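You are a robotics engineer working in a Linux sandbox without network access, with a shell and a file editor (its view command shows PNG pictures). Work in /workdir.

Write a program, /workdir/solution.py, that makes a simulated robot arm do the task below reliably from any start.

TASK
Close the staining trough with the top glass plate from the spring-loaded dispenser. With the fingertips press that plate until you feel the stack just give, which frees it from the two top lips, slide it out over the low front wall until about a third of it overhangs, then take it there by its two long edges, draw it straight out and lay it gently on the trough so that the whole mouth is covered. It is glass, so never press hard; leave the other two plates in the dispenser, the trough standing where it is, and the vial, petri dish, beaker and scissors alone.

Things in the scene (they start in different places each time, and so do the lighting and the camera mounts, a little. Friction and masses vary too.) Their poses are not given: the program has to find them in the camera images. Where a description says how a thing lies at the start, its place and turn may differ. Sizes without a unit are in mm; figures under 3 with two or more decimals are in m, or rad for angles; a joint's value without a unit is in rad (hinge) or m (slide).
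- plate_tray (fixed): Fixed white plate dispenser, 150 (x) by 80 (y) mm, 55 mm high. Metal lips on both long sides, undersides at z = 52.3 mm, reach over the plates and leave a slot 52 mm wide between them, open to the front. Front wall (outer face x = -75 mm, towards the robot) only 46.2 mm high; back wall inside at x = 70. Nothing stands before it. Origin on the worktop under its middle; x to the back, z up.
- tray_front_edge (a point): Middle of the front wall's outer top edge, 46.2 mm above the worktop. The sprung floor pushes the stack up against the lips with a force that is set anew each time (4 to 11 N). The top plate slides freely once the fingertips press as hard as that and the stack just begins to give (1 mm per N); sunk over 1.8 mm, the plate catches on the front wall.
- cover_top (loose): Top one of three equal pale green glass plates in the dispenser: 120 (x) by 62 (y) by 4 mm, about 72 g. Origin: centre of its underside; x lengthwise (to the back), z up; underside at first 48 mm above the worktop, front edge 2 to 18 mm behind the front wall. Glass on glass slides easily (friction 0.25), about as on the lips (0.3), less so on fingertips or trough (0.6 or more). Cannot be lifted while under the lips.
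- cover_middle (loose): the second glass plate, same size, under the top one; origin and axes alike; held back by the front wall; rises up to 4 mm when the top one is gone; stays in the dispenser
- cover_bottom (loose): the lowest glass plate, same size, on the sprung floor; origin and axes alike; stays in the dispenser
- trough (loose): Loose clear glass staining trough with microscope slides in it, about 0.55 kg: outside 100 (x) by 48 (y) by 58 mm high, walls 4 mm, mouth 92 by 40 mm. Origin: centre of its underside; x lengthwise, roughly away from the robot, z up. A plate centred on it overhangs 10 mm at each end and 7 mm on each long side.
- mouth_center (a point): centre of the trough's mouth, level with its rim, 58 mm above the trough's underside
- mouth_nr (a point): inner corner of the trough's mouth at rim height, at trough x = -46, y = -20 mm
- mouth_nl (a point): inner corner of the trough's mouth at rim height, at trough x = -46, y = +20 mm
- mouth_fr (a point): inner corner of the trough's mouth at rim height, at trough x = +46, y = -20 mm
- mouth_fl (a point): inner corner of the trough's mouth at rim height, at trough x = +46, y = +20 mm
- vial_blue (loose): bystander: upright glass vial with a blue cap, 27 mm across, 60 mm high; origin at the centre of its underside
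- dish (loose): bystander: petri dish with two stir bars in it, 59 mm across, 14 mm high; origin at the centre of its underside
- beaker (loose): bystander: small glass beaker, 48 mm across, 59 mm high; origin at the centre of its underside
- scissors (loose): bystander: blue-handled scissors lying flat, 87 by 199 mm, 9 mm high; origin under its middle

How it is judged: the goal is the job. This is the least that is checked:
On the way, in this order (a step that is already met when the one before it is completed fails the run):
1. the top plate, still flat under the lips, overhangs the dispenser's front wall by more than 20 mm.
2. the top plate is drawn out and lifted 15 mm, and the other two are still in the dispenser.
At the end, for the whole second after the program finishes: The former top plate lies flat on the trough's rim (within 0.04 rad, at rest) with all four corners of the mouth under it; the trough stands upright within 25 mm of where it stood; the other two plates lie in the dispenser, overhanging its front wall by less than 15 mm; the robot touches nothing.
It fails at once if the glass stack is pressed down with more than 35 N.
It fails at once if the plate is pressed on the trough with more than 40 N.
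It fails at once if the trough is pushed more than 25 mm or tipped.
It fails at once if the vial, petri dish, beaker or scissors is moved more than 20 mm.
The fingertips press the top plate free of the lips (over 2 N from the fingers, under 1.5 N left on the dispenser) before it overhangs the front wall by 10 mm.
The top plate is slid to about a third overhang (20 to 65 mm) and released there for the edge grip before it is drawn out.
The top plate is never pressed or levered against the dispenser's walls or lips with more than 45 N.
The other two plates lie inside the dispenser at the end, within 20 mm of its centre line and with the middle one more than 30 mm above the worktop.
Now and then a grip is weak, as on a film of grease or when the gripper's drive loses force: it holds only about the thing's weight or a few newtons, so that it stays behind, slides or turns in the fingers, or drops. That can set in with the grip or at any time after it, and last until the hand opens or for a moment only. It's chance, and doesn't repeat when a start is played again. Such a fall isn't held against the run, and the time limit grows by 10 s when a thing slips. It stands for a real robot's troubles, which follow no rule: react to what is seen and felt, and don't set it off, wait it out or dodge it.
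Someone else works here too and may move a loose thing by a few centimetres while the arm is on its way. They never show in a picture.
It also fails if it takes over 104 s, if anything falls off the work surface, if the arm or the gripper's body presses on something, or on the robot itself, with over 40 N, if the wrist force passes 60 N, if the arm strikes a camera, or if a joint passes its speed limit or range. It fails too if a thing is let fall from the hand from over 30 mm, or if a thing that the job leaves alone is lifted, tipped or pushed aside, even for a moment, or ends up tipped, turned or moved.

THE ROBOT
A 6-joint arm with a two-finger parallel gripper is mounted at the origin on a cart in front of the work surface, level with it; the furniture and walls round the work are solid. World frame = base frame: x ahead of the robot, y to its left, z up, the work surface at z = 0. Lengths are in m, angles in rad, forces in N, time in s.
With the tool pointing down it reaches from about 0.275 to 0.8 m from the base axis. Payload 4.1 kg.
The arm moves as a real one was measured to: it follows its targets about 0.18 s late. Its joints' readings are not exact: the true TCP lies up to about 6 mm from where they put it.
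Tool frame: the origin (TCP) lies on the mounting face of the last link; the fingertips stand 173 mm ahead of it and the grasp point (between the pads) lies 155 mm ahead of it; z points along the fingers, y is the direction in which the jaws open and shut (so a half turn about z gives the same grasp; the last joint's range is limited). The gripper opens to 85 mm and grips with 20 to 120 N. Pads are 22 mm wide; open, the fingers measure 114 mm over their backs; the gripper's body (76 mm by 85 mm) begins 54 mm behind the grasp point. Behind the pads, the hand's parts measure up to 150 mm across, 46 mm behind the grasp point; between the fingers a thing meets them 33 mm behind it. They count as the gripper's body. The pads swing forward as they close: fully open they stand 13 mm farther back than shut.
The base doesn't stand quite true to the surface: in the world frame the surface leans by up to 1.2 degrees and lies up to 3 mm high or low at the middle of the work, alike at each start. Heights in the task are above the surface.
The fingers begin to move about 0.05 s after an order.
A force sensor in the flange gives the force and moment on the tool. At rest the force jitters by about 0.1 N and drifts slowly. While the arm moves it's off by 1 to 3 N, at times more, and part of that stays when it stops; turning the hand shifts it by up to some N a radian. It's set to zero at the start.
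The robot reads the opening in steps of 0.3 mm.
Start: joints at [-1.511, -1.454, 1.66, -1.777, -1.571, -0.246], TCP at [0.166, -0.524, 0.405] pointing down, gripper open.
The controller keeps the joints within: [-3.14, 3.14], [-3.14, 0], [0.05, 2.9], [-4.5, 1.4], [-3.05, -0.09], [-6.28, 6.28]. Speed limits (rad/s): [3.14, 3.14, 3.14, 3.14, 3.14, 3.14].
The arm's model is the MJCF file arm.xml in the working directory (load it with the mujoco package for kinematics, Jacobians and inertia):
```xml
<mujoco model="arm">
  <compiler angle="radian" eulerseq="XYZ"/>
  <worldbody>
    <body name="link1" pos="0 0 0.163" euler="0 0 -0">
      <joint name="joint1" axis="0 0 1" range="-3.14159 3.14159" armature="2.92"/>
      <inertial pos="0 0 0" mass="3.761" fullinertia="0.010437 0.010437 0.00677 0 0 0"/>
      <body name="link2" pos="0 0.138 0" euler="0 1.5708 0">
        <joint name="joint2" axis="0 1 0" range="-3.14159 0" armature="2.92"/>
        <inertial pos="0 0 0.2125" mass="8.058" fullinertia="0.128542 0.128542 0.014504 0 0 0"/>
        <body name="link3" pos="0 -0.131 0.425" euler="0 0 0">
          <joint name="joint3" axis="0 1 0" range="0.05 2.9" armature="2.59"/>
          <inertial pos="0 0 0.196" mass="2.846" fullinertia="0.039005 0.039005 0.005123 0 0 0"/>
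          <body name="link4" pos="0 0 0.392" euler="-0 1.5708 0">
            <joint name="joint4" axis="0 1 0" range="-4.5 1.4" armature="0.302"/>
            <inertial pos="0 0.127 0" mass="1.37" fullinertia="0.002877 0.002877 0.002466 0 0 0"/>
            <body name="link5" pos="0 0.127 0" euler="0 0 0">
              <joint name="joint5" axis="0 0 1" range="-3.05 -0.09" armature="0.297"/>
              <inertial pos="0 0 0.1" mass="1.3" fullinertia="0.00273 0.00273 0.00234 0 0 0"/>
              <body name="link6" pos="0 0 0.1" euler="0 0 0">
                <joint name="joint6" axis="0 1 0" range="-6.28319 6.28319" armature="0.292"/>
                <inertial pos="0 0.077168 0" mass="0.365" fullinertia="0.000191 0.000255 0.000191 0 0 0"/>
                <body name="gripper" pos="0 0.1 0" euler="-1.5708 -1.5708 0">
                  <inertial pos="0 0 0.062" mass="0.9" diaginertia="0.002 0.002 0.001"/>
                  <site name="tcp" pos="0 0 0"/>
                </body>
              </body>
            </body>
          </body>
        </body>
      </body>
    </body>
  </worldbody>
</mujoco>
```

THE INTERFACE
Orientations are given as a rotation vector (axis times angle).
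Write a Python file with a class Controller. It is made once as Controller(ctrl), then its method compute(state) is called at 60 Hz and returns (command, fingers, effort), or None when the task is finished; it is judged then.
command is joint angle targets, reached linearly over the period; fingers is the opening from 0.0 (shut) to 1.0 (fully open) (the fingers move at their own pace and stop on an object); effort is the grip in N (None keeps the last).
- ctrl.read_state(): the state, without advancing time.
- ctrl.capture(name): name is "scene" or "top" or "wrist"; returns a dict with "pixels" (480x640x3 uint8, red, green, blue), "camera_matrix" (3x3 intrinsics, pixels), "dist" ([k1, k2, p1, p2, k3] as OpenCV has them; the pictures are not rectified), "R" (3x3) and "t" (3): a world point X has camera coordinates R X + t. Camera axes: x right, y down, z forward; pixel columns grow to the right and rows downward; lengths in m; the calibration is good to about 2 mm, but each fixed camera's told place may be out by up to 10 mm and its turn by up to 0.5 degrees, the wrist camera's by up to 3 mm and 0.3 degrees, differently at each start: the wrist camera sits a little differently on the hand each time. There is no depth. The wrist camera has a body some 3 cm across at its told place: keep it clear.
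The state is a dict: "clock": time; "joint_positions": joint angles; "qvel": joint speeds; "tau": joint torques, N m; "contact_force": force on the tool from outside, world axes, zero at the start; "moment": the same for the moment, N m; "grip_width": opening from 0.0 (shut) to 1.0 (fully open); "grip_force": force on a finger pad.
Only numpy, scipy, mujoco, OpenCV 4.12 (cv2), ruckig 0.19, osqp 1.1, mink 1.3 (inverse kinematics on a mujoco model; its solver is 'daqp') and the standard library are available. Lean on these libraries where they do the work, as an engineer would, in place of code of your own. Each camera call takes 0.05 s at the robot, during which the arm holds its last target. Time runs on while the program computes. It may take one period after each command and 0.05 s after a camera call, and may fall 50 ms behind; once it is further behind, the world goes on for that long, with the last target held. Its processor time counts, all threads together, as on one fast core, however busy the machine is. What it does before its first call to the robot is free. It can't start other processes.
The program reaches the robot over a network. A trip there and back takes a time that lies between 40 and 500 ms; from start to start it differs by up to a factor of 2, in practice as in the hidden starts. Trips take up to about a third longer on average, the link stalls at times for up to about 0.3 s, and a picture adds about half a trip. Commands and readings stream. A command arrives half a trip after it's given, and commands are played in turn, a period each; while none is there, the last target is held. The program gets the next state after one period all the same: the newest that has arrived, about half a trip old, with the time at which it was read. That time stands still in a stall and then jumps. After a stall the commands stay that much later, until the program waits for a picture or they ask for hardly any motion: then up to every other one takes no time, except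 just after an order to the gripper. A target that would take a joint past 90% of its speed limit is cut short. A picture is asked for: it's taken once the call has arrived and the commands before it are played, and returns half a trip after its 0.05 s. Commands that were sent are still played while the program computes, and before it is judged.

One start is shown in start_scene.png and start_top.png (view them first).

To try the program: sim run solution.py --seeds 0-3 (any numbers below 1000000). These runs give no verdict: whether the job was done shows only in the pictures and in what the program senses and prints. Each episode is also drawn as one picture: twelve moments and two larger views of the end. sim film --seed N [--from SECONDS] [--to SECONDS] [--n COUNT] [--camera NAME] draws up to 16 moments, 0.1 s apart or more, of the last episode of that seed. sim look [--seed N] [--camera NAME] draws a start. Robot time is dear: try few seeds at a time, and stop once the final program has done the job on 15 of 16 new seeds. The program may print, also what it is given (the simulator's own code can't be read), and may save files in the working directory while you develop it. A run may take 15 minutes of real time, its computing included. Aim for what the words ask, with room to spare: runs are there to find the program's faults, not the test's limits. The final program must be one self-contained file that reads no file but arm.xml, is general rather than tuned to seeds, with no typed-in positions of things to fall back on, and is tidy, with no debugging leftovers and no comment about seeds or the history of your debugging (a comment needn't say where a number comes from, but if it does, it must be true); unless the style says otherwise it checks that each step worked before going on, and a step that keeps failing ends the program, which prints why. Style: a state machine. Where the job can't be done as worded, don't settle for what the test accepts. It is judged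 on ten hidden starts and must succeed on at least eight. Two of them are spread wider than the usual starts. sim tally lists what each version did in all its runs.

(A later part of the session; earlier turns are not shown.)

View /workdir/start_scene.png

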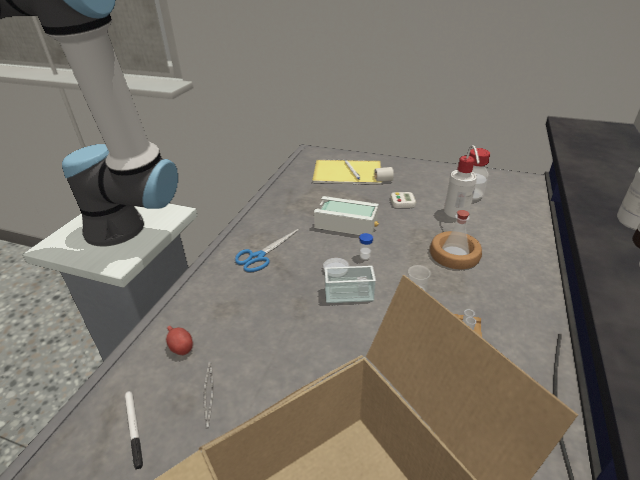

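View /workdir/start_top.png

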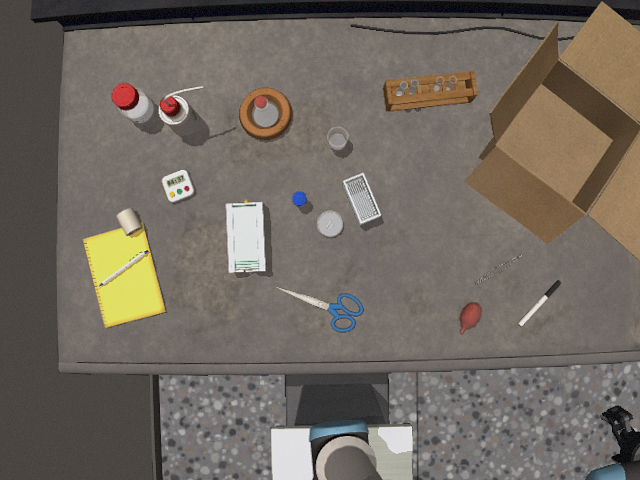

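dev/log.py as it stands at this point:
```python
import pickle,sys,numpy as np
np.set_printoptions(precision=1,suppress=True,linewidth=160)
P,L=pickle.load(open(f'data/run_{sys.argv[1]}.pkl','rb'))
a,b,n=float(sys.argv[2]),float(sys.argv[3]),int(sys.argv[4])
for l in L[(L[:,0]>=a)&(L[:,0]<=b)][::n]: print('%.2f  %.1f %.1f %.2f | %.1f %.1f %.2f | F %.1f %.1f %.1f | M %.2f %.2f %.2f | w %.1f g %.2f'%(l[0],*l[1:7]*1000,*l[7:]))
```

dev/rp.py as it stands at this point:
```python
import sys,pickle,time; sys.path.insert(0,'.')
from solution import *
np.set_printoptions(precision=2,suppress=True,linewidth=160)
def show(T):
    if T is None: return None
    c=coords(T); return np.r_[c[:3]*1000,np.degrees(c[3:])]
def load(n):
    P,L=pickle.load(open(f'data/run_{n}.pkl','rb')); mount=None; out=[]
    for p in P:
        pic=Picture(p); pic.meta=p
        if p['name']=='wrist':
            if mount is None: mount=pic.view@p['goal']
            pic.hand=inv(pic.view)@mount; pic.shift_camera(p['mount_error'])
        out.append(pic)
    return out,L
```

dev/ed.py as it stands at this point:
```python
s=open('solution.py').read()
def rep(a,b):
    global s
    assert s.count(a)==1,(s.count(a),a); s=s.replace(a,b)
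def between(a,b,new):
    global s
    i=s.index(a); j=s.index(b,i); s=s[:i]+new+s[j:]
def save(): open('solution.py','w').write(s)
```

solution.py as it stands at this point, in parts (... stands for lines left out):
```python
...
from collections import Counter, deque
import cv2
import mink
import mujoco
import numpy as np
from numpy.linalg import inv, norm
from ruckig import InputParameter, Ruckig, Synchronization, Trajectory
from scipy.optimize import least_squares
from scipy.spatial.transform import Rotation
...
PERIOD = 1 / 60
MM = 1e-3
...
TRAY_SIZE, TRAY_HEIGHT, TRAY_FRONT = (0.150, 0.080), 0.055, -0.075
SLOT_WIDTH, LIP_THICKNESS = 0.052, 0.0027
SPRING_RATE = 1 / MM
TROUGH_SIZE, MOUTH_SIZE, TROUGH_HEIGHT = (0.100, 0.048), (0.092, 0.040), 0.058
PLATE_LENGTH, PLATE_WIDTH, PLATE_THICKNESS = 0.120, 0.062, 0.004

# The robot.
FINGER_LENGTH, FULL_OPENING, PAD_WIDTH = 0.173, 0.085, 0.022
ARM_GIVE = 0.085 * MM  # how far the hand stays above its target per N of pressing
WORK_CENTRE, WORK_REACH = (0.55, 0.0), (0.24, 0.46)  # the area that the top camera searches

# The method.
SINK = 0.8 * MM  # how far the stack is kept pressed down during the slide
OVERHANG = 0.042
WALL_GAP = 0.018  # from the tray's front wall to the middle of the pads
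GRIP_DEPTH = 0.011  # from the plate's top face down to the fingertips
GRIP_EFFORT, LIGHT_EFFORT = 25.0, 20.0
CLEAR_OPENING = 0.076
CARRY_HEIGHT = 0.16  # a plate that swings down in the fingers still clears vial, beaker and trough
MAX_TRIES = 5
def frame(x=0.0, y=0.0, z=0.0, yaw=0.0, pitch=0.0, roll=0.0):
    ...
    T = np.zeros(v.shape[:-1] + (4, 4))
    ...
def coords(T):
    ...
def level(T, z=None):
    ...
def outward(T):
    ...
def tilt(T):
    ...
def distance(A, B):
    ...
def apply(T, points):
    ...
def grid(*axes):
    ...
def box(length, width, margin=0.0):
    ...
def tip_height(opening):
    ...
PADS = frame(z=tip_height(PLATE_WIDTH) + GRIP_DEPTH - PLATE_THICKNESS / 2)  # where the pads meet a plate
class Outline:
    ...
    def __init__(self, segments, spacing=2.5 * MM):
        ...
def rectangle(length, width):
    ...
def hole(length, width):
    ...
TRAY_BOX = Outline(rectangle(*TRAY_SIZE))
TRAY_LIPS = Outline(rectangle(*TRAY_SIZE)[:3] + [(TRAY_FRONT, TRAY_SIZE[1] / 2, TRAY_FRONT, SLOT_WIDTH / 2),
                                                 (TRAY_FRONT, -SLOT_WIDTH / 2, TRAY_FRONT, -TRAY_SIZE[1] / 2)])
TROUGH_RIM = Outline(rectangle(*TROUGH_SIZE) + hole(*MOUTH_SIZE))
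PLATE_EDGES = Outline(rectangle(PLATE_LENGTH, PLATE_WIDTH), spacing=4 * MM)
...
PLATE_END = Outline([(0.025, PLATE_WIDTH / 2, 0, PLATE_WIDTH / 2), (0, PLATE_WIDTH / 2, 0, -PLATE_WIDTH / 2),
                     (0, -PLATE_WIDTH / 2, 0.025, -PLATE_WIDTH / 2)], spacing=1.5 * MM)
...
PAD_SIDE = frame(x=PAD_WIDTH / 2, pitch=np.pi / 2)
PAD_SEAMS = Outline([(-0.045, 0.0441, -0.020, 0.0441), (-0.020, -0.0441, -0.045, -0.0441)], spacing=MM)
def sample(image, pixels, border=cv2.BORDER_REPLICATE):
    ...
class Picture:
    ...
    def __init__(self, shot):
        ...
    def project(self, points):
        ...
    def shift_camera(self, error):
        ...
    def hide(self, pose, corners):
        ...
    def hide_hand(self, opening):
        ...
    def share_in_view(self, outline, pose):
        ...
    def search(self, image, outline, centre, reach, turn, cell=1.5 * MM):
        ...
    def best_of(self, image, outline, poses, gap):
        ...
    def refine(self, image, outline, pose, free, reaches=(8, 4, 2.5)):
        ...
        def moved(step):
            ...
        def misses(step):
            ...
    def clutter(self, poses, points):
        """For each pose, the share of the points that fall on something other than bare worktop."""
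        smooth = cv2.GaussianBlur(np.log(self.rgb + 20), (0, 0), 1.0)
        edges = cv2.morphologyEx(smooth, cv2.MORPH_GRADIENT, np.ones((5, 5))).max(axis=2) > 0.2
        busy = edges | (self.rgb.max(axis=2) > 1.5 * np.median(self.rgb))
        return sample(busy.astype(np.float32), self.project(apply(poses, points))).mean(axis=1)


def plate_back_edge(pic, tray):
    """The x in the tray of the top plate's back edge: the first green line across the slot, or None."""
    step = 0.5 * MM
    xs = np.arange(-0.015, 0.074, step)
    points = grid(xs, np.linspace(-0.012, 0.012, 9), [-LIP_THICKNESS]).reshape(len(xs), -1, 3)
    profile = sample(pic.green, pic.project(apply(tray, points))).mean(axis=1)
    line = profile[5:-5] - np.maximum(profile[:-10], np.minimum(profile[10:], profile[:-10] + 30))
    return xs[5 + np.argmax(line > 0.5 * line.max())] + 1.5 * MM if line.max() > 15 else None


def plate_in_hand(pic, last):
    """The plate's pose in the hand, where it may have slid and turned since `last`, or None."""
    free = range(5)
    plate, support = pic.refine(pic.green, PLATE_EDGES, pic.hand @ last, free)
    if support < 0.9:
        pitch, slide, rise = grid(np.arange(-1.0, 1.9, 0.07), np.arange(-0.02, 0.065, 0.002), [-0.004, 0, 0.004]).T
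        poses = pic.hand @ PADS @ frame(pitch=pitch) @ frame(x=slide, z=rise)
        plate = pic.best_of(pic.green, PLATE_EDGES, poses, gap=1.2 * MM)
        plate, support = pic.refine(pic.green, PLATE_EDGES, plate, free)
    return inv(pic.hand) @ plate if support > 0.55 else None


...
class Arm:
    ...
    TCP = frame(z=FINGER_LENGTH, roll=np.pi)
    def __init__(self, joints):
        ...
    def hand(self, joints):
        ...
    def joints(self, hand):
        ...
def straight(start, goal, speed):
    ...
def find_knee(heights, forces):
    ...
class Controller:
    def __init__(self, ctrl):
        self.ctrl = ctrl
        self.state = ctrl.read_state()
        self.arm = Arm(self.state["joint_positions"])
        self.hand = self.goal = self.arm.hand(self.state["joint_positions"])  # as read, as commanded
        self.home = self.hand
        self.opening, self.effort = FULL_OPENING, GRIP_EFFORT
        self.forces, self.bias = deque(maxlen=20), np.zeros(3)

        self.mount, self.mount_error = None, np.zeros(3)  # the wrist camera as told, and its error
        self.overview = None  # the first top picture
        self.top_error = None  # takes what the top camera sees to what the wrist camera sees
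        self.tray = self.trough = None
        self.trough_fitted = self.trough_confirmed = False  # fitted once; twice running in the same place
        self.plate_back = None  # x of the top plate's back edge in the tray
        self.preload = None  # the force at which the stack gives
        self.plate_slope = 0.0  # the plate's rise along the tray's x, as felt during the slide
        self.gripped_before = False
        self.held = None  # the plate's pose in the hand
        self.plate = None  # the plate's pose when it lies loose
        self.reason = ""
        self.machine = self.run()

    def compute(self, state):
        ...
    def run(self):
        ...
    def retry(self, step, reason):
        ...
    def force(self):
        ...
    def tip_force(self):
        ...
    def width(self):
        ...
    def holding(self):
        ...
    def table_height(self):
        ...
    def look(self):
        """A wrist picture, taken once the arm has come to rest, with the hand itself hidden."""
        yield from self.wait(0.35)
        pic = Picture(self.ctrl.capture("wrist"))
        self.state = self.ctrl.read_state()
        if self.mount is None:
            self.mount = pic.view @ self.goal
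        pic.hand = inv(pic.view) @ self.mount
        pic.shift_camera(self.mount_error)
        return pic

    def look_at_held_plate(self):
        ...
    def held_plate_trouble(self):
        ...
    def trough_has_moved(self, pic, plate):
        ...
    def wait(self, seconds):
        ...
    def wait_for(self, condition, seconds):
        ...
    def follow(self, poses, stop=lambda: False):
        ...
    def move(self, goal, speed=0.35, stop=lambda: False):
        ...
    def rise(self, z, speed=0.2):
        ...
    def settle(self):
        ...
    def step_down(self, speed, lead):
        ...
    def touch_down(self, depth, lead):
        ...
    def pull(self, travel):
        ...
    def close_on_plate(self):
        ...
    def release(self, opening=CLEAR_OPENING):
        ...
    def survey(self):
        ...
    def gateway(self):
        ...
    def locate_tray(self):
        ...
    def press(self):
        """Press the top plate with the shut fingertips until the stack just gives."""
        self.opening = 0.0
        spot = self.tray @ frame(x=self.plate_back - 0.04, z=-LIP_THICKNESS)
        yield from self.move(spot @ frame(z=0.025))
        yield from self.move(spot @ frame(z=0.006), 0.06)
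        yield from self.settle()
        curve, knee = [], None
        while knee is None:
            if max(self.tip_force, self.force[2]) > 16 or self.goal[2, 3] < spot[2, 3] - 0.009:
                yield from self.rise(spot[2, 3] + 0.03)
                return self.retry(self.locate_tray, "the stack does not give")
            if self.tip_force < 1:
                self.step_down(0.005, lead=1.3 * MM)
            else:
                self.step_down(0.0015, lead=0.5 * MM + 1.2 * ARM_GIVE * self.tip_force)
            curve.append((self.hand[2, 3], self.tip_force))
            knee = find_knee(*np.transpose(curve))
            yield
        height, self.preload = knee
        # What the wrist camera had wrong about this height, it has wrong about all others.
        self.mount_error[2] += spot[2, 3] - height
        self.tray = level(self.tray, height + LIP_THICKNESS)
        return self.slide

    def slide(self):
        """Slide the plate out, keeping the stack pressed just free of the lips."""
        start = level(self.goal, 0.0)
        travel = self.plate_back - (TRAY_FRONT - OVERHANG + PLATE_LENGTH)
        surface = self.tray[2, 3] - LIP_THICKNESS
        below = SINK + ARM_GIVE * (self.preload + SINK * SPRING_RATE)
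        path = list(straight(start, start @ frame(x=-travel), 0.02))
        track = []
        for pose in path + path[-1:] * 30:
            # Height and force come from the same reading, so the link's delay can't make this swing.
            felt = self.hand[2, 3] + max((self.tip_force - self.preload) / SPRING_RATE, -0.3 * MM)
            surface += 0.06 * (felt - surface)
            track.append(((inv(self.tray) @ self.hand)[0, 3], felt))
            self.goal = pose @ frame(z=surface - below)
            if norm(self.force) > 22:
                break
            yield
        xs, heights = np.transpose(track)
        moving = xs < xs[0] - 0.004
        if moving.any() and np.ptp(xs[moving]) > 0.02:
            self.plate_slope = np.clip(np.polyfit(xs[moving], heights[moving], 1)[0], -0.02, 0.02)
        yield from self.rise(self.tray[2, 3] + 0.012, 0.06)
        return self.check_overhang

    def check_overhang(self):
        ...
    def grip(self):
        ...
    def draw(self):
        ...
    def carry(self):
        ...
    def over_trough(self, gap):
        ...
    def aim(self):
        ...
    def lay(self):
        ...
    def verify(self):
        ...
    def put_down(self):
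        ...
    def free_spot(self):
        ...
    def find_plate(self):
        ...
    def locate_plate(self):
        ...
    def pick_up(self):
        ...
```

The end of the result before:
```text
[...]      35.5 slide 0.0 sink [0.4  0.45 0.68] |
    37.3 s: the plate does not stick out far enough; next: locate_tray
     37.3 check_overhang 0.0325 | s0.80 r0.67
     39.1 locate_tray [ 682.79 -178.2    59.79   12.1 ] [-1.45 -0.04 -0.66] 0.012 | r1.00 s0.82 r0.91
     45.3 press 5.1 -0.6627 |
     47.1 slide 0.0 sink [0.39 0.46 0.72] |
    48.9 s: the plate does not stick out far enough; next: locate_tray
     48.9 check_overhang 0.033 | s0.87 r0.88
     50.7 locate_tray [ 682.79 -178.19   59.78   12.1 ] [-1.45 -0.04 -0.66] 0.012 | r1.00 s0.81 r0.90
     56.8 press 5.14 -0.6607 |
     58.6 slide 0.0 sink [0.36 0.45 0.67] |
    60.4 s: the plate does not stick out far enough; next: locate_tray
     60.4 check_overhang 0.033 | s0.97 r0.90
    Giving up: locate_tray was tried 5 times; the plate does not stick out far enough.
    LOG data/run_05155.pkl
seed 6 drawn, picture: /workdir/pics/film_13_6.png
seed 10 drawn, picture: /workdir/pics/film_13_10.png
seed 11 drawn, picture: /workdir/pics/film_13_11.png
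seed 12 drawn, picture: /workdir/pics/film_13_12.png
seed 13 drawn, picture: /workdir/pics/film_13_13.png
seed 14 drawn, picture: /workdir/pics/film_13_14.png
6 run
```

```bash
cd /workdir; python dev/log.py 84194 19.2 23 8;echo; python dev/log.py 84194 28 31.5 10; echo; python dev/log.py 51079 21.5 24 12; echo; python dev/log.py 51079 28.5 32 12; python - <<'E'
import sys; sys.path.insert(0,'dev')
from rp import *
P,_=load('05155'); Q,_=load('84194'); R,_=load('51079')
ims=[P[1].rgb,np.dstack([P[1].green]*3),P[4].rgb,Q[3].rgb,Q[5].rgb,R[4].rgb]
ims=[i[...,::-1].astype(np.uint8) for i in ims]
cv2.imwrite('m.png',np.vstack([np.hstack(ims[:3]),np.hstack(ims[3:])]))
E
```

View /workdir/m.png

```text
19.23  559.9 179.5 34.30 | 559.9 179.5 34.30 | F 0.1 -0.1 0.4 | M 0.05 0.02 0.08 | w 85.0 g 0.00
19.35  559.9 179.5 34.30 | 559.9 179.5 34.30 | F -0.2 -0.1 0.1 | M 0.05 0.01 0.08 | w 85.0 g 0.00
19.48  559.9 179.5 34.30 | 559.9 179.5 34.31 | F 0.0 0.2 0.1 | M 0.06 0.01 0.09 | w 81.7 g 0.00
19.62  559.9 179.5 34.30 | 559.9 179.4 34.30 | F -0.8 -0.4 2.2 | M -0.16 0.21 -0.08 | w 61.2 g 13.17
19.72  559.9 179.5 34.30 | 559.9 179.4 34.37 | F -0.9 -0.9 1.8 | M -0.09 0.31 0.02 | w 60.6 g 28.15
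19.84  559.9 179.5 34.30 | 559.9 179.4 34.36 | F -0.6 -1.4 1.7 | M -0.22 0.25 -0.10 | w 60.6 g 28.10
20.02  558.1 179.9 34.29 | 559.9 179.4 34.29 | F -0.1 -1.1 -0.2 | M -0.15 0.02 0.04 | w 61.7 g 2.19
20.15  553.6 180.8 34.25 | 559.9 179.4 34.29 | F -0.0 -0.8 -0.0 | M -0.14 0.02 0.04 | w 61.7 g 2.19
20.28  548.2 182.0 34.21 | 559.9 179.4 34.29 | F -0.0 -0.7 -0.0 | M -0.14 0.02 0.04 | w 61.7 g 2.19
20.43  542.9 183.2 34.17 | 559.4 179.5 34.30 | F 0.1 0.1 0.1 | M -0.04 -0.03 0.04 | w 61.7 g 2.13
20.52  537.6 184.3 34.13 | 557.8 179.9 34.27 | F 0.9 -0.0 0.4 | M 0.05 -0.05 0.05 | w 61.7 g 2.09
20.69  532.2 185.5 34.09 | 552.6 181.1 34.26 | F 1.1 0.1 -0.4 | M 0.12 -0.04 0.05 | w 61.7 g 2.00
20.81  526.9 186.6 34.05 | 548.1 182.1 34.23 | F 0.8 0.3 -0.5 | M 0.16 -0.03 0.06 | w 61.7 g 1.79
20.93  521.6 187.8 34.01 | 543.2 183.2 34.19 | F 1.1 0.9 -0.1 | M 0.17 -0.05 0.07 | w 61.7 g 2.04
21.08  516.2 189.0 33.97 | 537.2 184.5 34.15 | F 0.7 0.9 0.4 | M 0.20 -0.07 0.08 | w 61.5 g 2.17
21.19  510.9 190.1 33.93 | 532.9 185.4 34.12 | F 0.7 0.7 -0.2 | M 0.22 -0.07 0.09 | w 61.5 g 2.17
21.33  505.6 191.3 33.89 | 527.2 186.6 34.08 | F 0.6 -0.6 0.7 | M -0.11 0.05 0.08 | w 60.9 g 0.46
21.48  503.6 191.7 33.87 | 521.5 187.8 34.02 | F 1.0 0.6 -0.5 | M 0.07 0.01 0.09 | w 50.0 g 0.00
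21.62  503.6 191.7 33.87 | 515.9 189.0 33.97 | F 0.2 0.6 -0.0 | M 0.06 0.01 0.09 | w 50.0 g 0.00
21.72  503.6 191.7 33.87 | 512.1 189.9 33.95 | F 1.2 0.5 -0.8 | M 0.06 0.01 0.10 | w 50.0 g 0.00
22.41  503.6 191.7 33.87 | 503.6 191.7 33.87 | F 0.9 0.0 -0.1 | M 0.07 0.01 0.10 | w 50.0 g 0.00
22.54  503.6 191.7 33.87 | 503.6 191.7 33.87 | F 0.7 -0.1 -0.2 | M 0.07 0.01 0.10 | w 50.0 g 0.00
22.66  503.6 191.7 33.87 | 503.6 191.7 33.87 | F 0.5 -0.0 -0.2 | M 0.07 0.02 0.10 | w 51.4 g 0.00
22.81  503.6 191.7 33.87 | 503.6 191.7 33.87 | F 0.3 -0.1 -0.1 | M 0.06 0.01 0.09 | w 72.4 g 0.00
22.93  503.6 191.7 34.12 | 503.6 191.7 33.88 | F 0.3 -0.1 0.1 | M 0.06 0.02 0.09 | w 84.8 g 0.00

28.01  559.9 179.5 34.30 | 559.9 179.5 34.30 | F -0.2 0.1 -0.2 | M 0.05 0.02 0.09 | w 85.0 g 0.00
28.15  559.9 179.5 34.30 | 559.9 179.5 34.30 | F 0.2 -0.2 -0.4 | M 0.05 0.01 0.08 | w 75.2 g 0.00
28.35  559.9 179.5 34.30 | 559.9 179.5 34.40 | F -0.9 -0.0 1.6 | M 0.07 0.28 0.07 | w 60.6 g 28.02
28.51  559.9 179.5 34.30 | 559.9 179.4 34.38 | F 0.2 -0.5 0.7 | M -0.10 0.08 -0.03 | w 61.2 g 14.19
28.67  557.7 180.0 34.29 | 559.9 179.4 34.30 | F 0.3 -0.4 -0.1 | M -0.04 0.02 0.05 | w 61.7 g 1.45
28.83  551.6 181.3 34.24 | 559.9 179.4 34.30 | F 0.2 -0.4 -0.0 | M -0.04 0.02 0.05 | w 61.7 g 1.45
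29.01  544.9 182.7 34.19 | 559.7 179.5 34.30 | F 0.5 -0.0 -0.1 | M 0.03 -0.02 0.05 | w 61.7 g 1.44
29.18  538.2 184.2 34.14 | 556.9 180.1 34.25 | F 0.5 0.0 -0.5 | M 0.15 -0.06 0.07 | w 61.7 g 1.36
29.35  531.6 185.6 34.09 | 551.3 181.4 34.25 | F 0.4 0.5 -0.6 | M 0.19 -0.05 0.08 | w 61.7 g 1.23
29.51  524.9 187.1 34.04 | 545.9 182.6 34.22 | F 0.8 0.9 -0.1 | M 0.18 -0.05 0.06 | w 61.7 g 1.45
29.67  518.2 188.5 33.98 | 540.1 183.8 34.18 | F -0.1 0.8 -0.5 | M 0.21 -0.05 0.08 | w 61.7 g 1.47
29.81  511.6 190.0 33.93 | 534.5 185.1 34.14 | F 0.3 0.6 0.1 | M 0.22 -0.05 0.08 | w 61.7 g 1.47
30.01  504.9 191.4 33.88 | 526.5 186.7 34.07 | F 0.1 -0.8 0.4 | M -0.11 0.04 0.09 | w 58.9 g 0.33
30.17  503.6 191.7 33.87 | 520.2 188.1 34.01 | F 0.7 -0.2 -0.6 | M 0.06 0.02 0.10 | w 50.0 g 0.00
30.33  503.6 191.7 33.87 | 513.5 189.6 33.95 | F 0.4 -0.2 -0.9 | M 0.06 0.02 0.09 | w 50.0 g 0.00
31.01  503.6 191.7 33.87 | 503.6 191.7 33.88 | F -0.0 0.1 -0.3 | M 0.05 0.01 0.09 | w 50.0 g 0.00
31.16  503.6 191.7 33.87 | 503.6 191.7 33.87 | F -0.0 -0.1 -0.1 | M 0.05 0.02 0.08 | w 50.0 g 0.00
31.35  503.6 191.7 33.87 | 503.6 191.7 33.87 | F 0.4 -0.2 0.0 | M 0.05 0.03 0.08 | w 62.9 g 0.00

21.50  593.6 -104.6 38.03 | 593.5 -104.6 38.54 | F 0.0 -0.4 -0.4 | M 0.07 0.02 -0.05 | w 85.0 g 0.00
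21.75  593.6 -104.6 38.03 | 593.6 -104.7 38.06 | F 0.1 -0.1 0.1 | M 0.08 0.01 -0.05 | w 85.0 g 0.00
21.93  593.6 -104.6 38.03 | 593.6 -104.6 38.03 | F 0.1 0.5 0.1 | M 0.08 0.01 -0.04 | w 85.0 g 0.00
22.15  593.6 -104.6 38.03 | 593.6 -104.6 38.03 | F 0.1 -0.1 0.1 | M 0.07 0.03 -0.04 | w 85.0 g 0.00
22.32  593.6 -104.6 38.03 | 593.6 -104.6 38.02 | F -0.2 -0.0 0.2 | M 0.06 0.01 -0.05 | w 84.5 g 0.00
22.52  593.6 -104.6 38.03 | 593.6 -104.8 38.09 | F -1.4 -1.1 2.1 | M -0.03 0.43 -0.11 | w 60.6 g 28.69
22.75  593.6 -104.6 38.03 | 593.6 -104.8 38.14 | F -0.5 -1.1 0.7 | M -0.12 0.15 -0.19 | w 60.9 g 23.00
22.91  593.6 -104.6 38.03 | 593.6 -104.8 38.05 | F 0.2 -0.8 0.0 | M -0.17 0.00 -0.10 | w 61.7 g 3.74
23.12  593.6 -104.6 38.03 | 593.6 -104.8 38.05 | F 0.2 -1.0 0.2 | M -0.17 0.00 -0.10 | w 61.7 g 3.67
23.34  593.6 -104.6 38.03 | 593.6 -104.6 38.03 | F 0.1 -0.4 -0.1 | M 0.08 0.01 -0.05 | w 81.7 g 0.00
23.55  593.6 -104.6 44.41 | 593.6 -104.6 38.03 | F -0.0 -0.1 -0.2 | M 0.08 0.01 -0.05 | w 85.0 g 0.00
23.74  593.6 -104.6 63.61 | 593.6 -104.6 38.03 | F 0.0 -0.4 -0.1 | M 0.09 0.01 -0.05 | w 85.0 g 0.00
23.95  593.6 -104.6 68.30 | 593.5 -104.6 38.44 | F 0.0 -0.0 -0.6 | M 0.07 0.02 -0.05 | w 85.0 g 0.00

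28.50  593.6 -104.6 38.03 | 593.6 -104.6 38.03 | F -0.3 -0.2 0.0 | M 0.07 0.02 -0.04 | w 85.0 g 0.00
28.69  593.6 -104.6 38.03 | 593.6 -104.6 38.03 | F 0.3 -0.1 0.0 | M 0.07 0.02 -0.03 | w 68.2 g 0.00
28.89  593.6 -104.6 38.03 | 593.6 -104.7 38.14 | F -1.4 -0.6 2.4 | M 0.06 0.35 -0.11 | w 60.6 g 28.60
29.10  592.8 -104.5 38.02 | 593.6 -104.8 38.15 | F -0.5 -0.7 1.6 | M -0.04 0.21 -0.18 | w 60.6 g 28.58
29.29  586.5 -103.2 37.96 | 593.6 -104.8 38.15 | F -0.6 -0.5 1.8 | M -0.04 0.21 -0.18 | w 60.6 g 28.58
29.50  578.5 -101.6 37.88 | 593.6 -104.8 38.14 | F -0.2 -0.9 1.6 | M -0.06 0.14 -0.18 | w 60.6 g 28.57
29.70  570.5 -100.0 37.81 | 591.9 -104.5 38.14 | F 2.2 -0.6 0.1 | M -0.21 -0.39 -0.17 | w 60.6 g 28.54
29.88  562.5 -98.4 37.73 | 586.7 -103.3 38.10 | F 2.3 -0.4 0.2 | M -0.10 -0.40 -0.17 | w 60.6 g 28.51
30.07  554.5 -96.8 37.66 | 579.3 -101.8 38.02 | F 1.9 -0.1 -0.2 | M -0.02 -0.31 -0.13 | w 60.6 g 27.19
30.30  546.5 -95.2 37.58 | 570.0 -99.9 37.92 | F 2.2 0.2 -0.5 | M 0.07 -0.40 -0.07 | w 60.3 g 26.99
30.50  538.5 -93.6 37.50 | 562.9 -98.5 37.88 | F 1.9 -0.1 0.5 | M 0.01 -0.46 -0.05 | w 58.7 g 26.76
30.70  535.2 -92.9 37.47 | 555.1 -97.0 37.67 | F 0.6 0.5 -0.2 | M 0.07 0.03 -0.06 | w 50.0 g 0.00
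30.89  535.2 -92.9 37.47 | 547.5 -95.4 37.61 | F 0.3 -0.2 -0.7 | M 0.07 0.03 -0.05 | w 50.0 g 0.00
31.73  535.2 -92.9 37.47 | 535.2 -92.9 37.48 | F 0.5 -0.1 -0.1 | M 0.07 0.03 -0.06 | w 50.0 g 0.00
31.93  535.2 -92.9 37.47 | 535.2 -92.9 37.48 | F 0.5 -0.4 -0.2 | M 0.07 0.04 -0.06 | w 50.0 g 0.00
```

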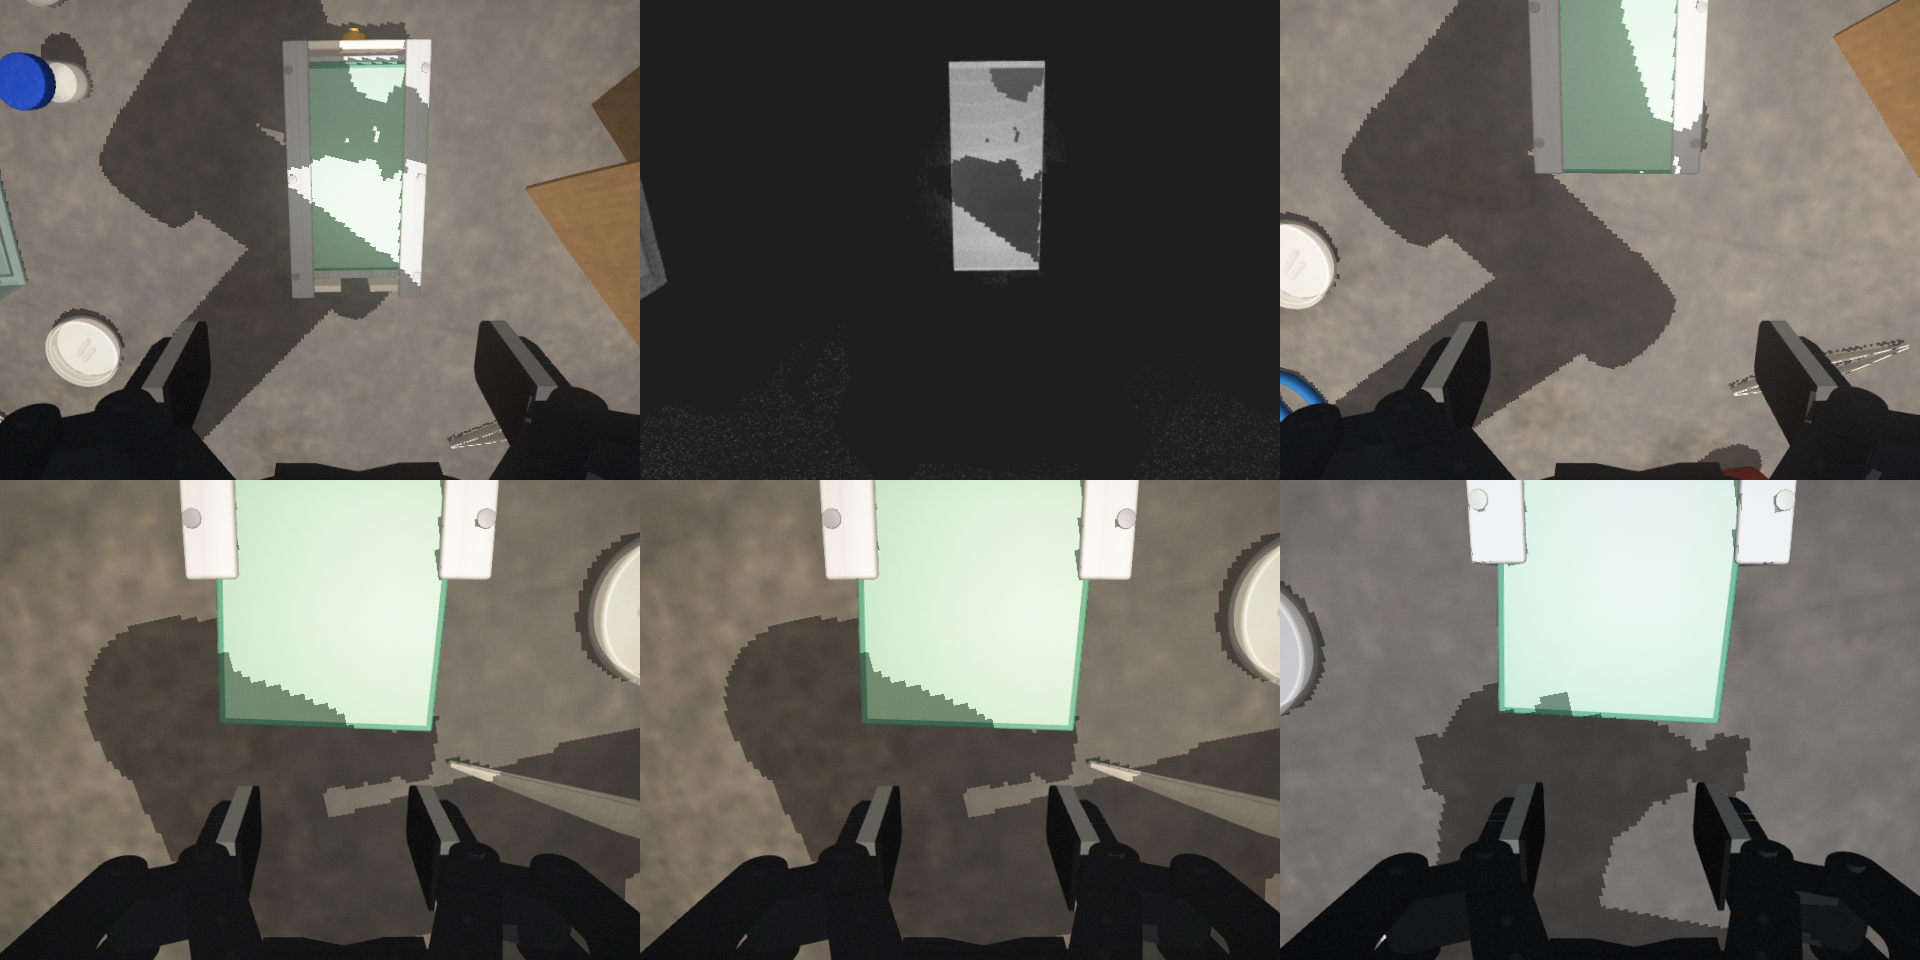

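```bash
cd /workdir; python - <<'E'
import sys; sys.path.insert(0,'dev')
from ed import *
between('def plate_back_edge','def plate_in_hand','''def plate_back_edge(pic, tray):
    """The x in the tray of the top plate's back edge: the first thin green line across the slot, or None."""
    xs = np.arange(-0.015, 0.08, 0.5 * MM)
    points = grid(xs, np.linspace(-0.012, 0.012, 13), [-LIP_THICKNESS]).reshape(len(xs), -1, 3)
    slot = sample(pic.green, pic.project(apply(tray, points)))
    line = np.percentile(cv2.morphologyEx(slot, cv2.MORPH_TOPHAT, np.ones((17, 1))), 25, axis=1)
    return xs[np.argmax(line > 0.4 * line.max())] + 1.5 * MM if line.max() > 15 else None


''')
rep("ARM_GIVE = 0.085 * MM","ARM_GIVE = 0.11 * MM")
rep("lead=0.5 * MM + 1.2 * ARM_GIVE * self.tip_force","lead=0.5 * MM + ARM_GIVE * self.tip_force")
rep('''            felt = self.hand[2, 3] + max((self.tip_force - self.preload) / SPRING_RATE, -0.3 * MM)
            surface += 0.06 * (felt - surface)
''','''            sunk = max((self.tip_force - self.preload) / SPRING_RATE, -0.3 * MM)
            felt = self.hand[2, 3] + sunk
            surface += 0.06 * (felt - surface)
            below += 0.004 * (SINK - sunk)
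''')
save()
E
cat > dev/t6.py <<'E'
from rp import *
P,_=load('05155')
f=lambda X:np.r_[P[1].project(X[None])[0]-[527,187],P[4].project(X[None])[0]-[555,37],P[0].project(X[None])[0]*0]
r=least_squares(f,[.65,-.25,.1]); print(r.x,r.fun)
for n,t in (('05155',(682.9,-178.28,59.29,12.09)),('84194',(650.79,159.71,52.36,-12.26)),('51079',(684.74,-123.02,59.82,-11.4)),('43040',(577.79,252.39,53.86,-4.5)),('11336',(630.05,-73.2,57.55,15.28)),('92947',(587.83,187.28,52.77,-14.42)),('60803',(503.86,117.63,53.37,-16.45)),('32983',(526.42,-71.94,58.91,-8.54))):
    P,_=load(n); T=frame(*np.array(t[:3])/1000,np.radians(t[3])); p=P[1]; p.shift_camera(P[2].meta['mount_error']*[1,1,0])
    xs = np.arange(-0.015, 0.08, 0.5 * MM)
    points = grid(xs, np.linspace(-0.012, 0.012, 13), [-LIP_THICKNESS]).reshape(len(xs), -1, 3)
    slot = sample(p.green, p.project(apply(T, points)))
    line = np.percentile(cv2.morphologyEx(slot, cv2.MORPH_TOPHAT, np.ones((17, 1))), 25, axis=1)
    print(n,plate_back_edge(p,T),line[:120].max(),line[124:172].astype(int))
E
python dev/t6.py
```

```text
[ 0.7  -0.28  0.05] [ 0.62  0.11 -0.49 -0.09  0.    0.  ]
05155 0.06250000000000007 9.268585 [ 0  0  0  0  0  0  0  0  0  0  0  1  1  0  0  0  0  0  0  0  0  0  0  0  0  0  5 13 21 25 30 31 34 32  6  0  0  0  0  0  0  0  0  0  0  0  0  0]
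84194 0.06400000000000007 5.886017 [  0   0   0   0   0   0   0   0   0   0   0   0   1   1   2   1   0   0   0   0   0   0   0   0   0   0   0   0   0   2  17  66 101 109 115 102  60  92 108
  98  33   0   0   0   0   0   0   0]
51079 0.06700000000000007 2.1287842 [  0   0   0   0   0   0   0   0   0   0   0   0   0   0   0   0   0   0   0   0   0   0   0   0   0   0   0   0   0   0   0   0   0   0   0   1  10  41  85
 102 103  61   8   0   0   0   0   0]
43040 0.05550000000000006 2.8158112 [  0   0   0   0   0   0   0   0   0   0   0   0   0  25  72 110 108  75  25   6   2   2   3   3   1   1   0   0   0   0   0   0   0   0   0   0   4  24  64
 109 120 106  36   0   0   0   0   0]
11336 0.058500000000000066 2.403038 [ 1  2  1  1  0  0  0  0  0  0  0  0  0  0  0  0  0  0  0  0 23 42 49 50 34 18  9  7  5  7  8  9 13 38 49 42  0  0  0  0  0  0  0  0  0  0  0  0]
92947 0.06300000000000007 1.8168335 [ 0  0  0  0  1  1  1  0  0  0  0  0  0  0  0  0  0  0  0  0  0  1  0  1  1  1  1  3 10 25 40 46 28  0  0  0  0  0  0  0  0  0  0  0  0  0  0  0]
60803 0.06050000000000007 3.6959 [ 1  0  0  0  0  0  0  0  0  0  0  0  0  0  0  0  0  0  1  1  2  1  7 23 46 57 62 64 61 46  0  0  0  0  0  0  0  0  0  0  0  0  0  0  0  0  0  0]
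32983 0.05400000000000006 3.4131165 [ 0  0  0  0  0  0  0  0  0  0 10 43 64 73 64 20  2  0  0  0  0  1 11 33 56 69 59 25  0  0  0  0  0  0  0  1  4 21 51 73 84 55  0  0  0  0  0  0]
```

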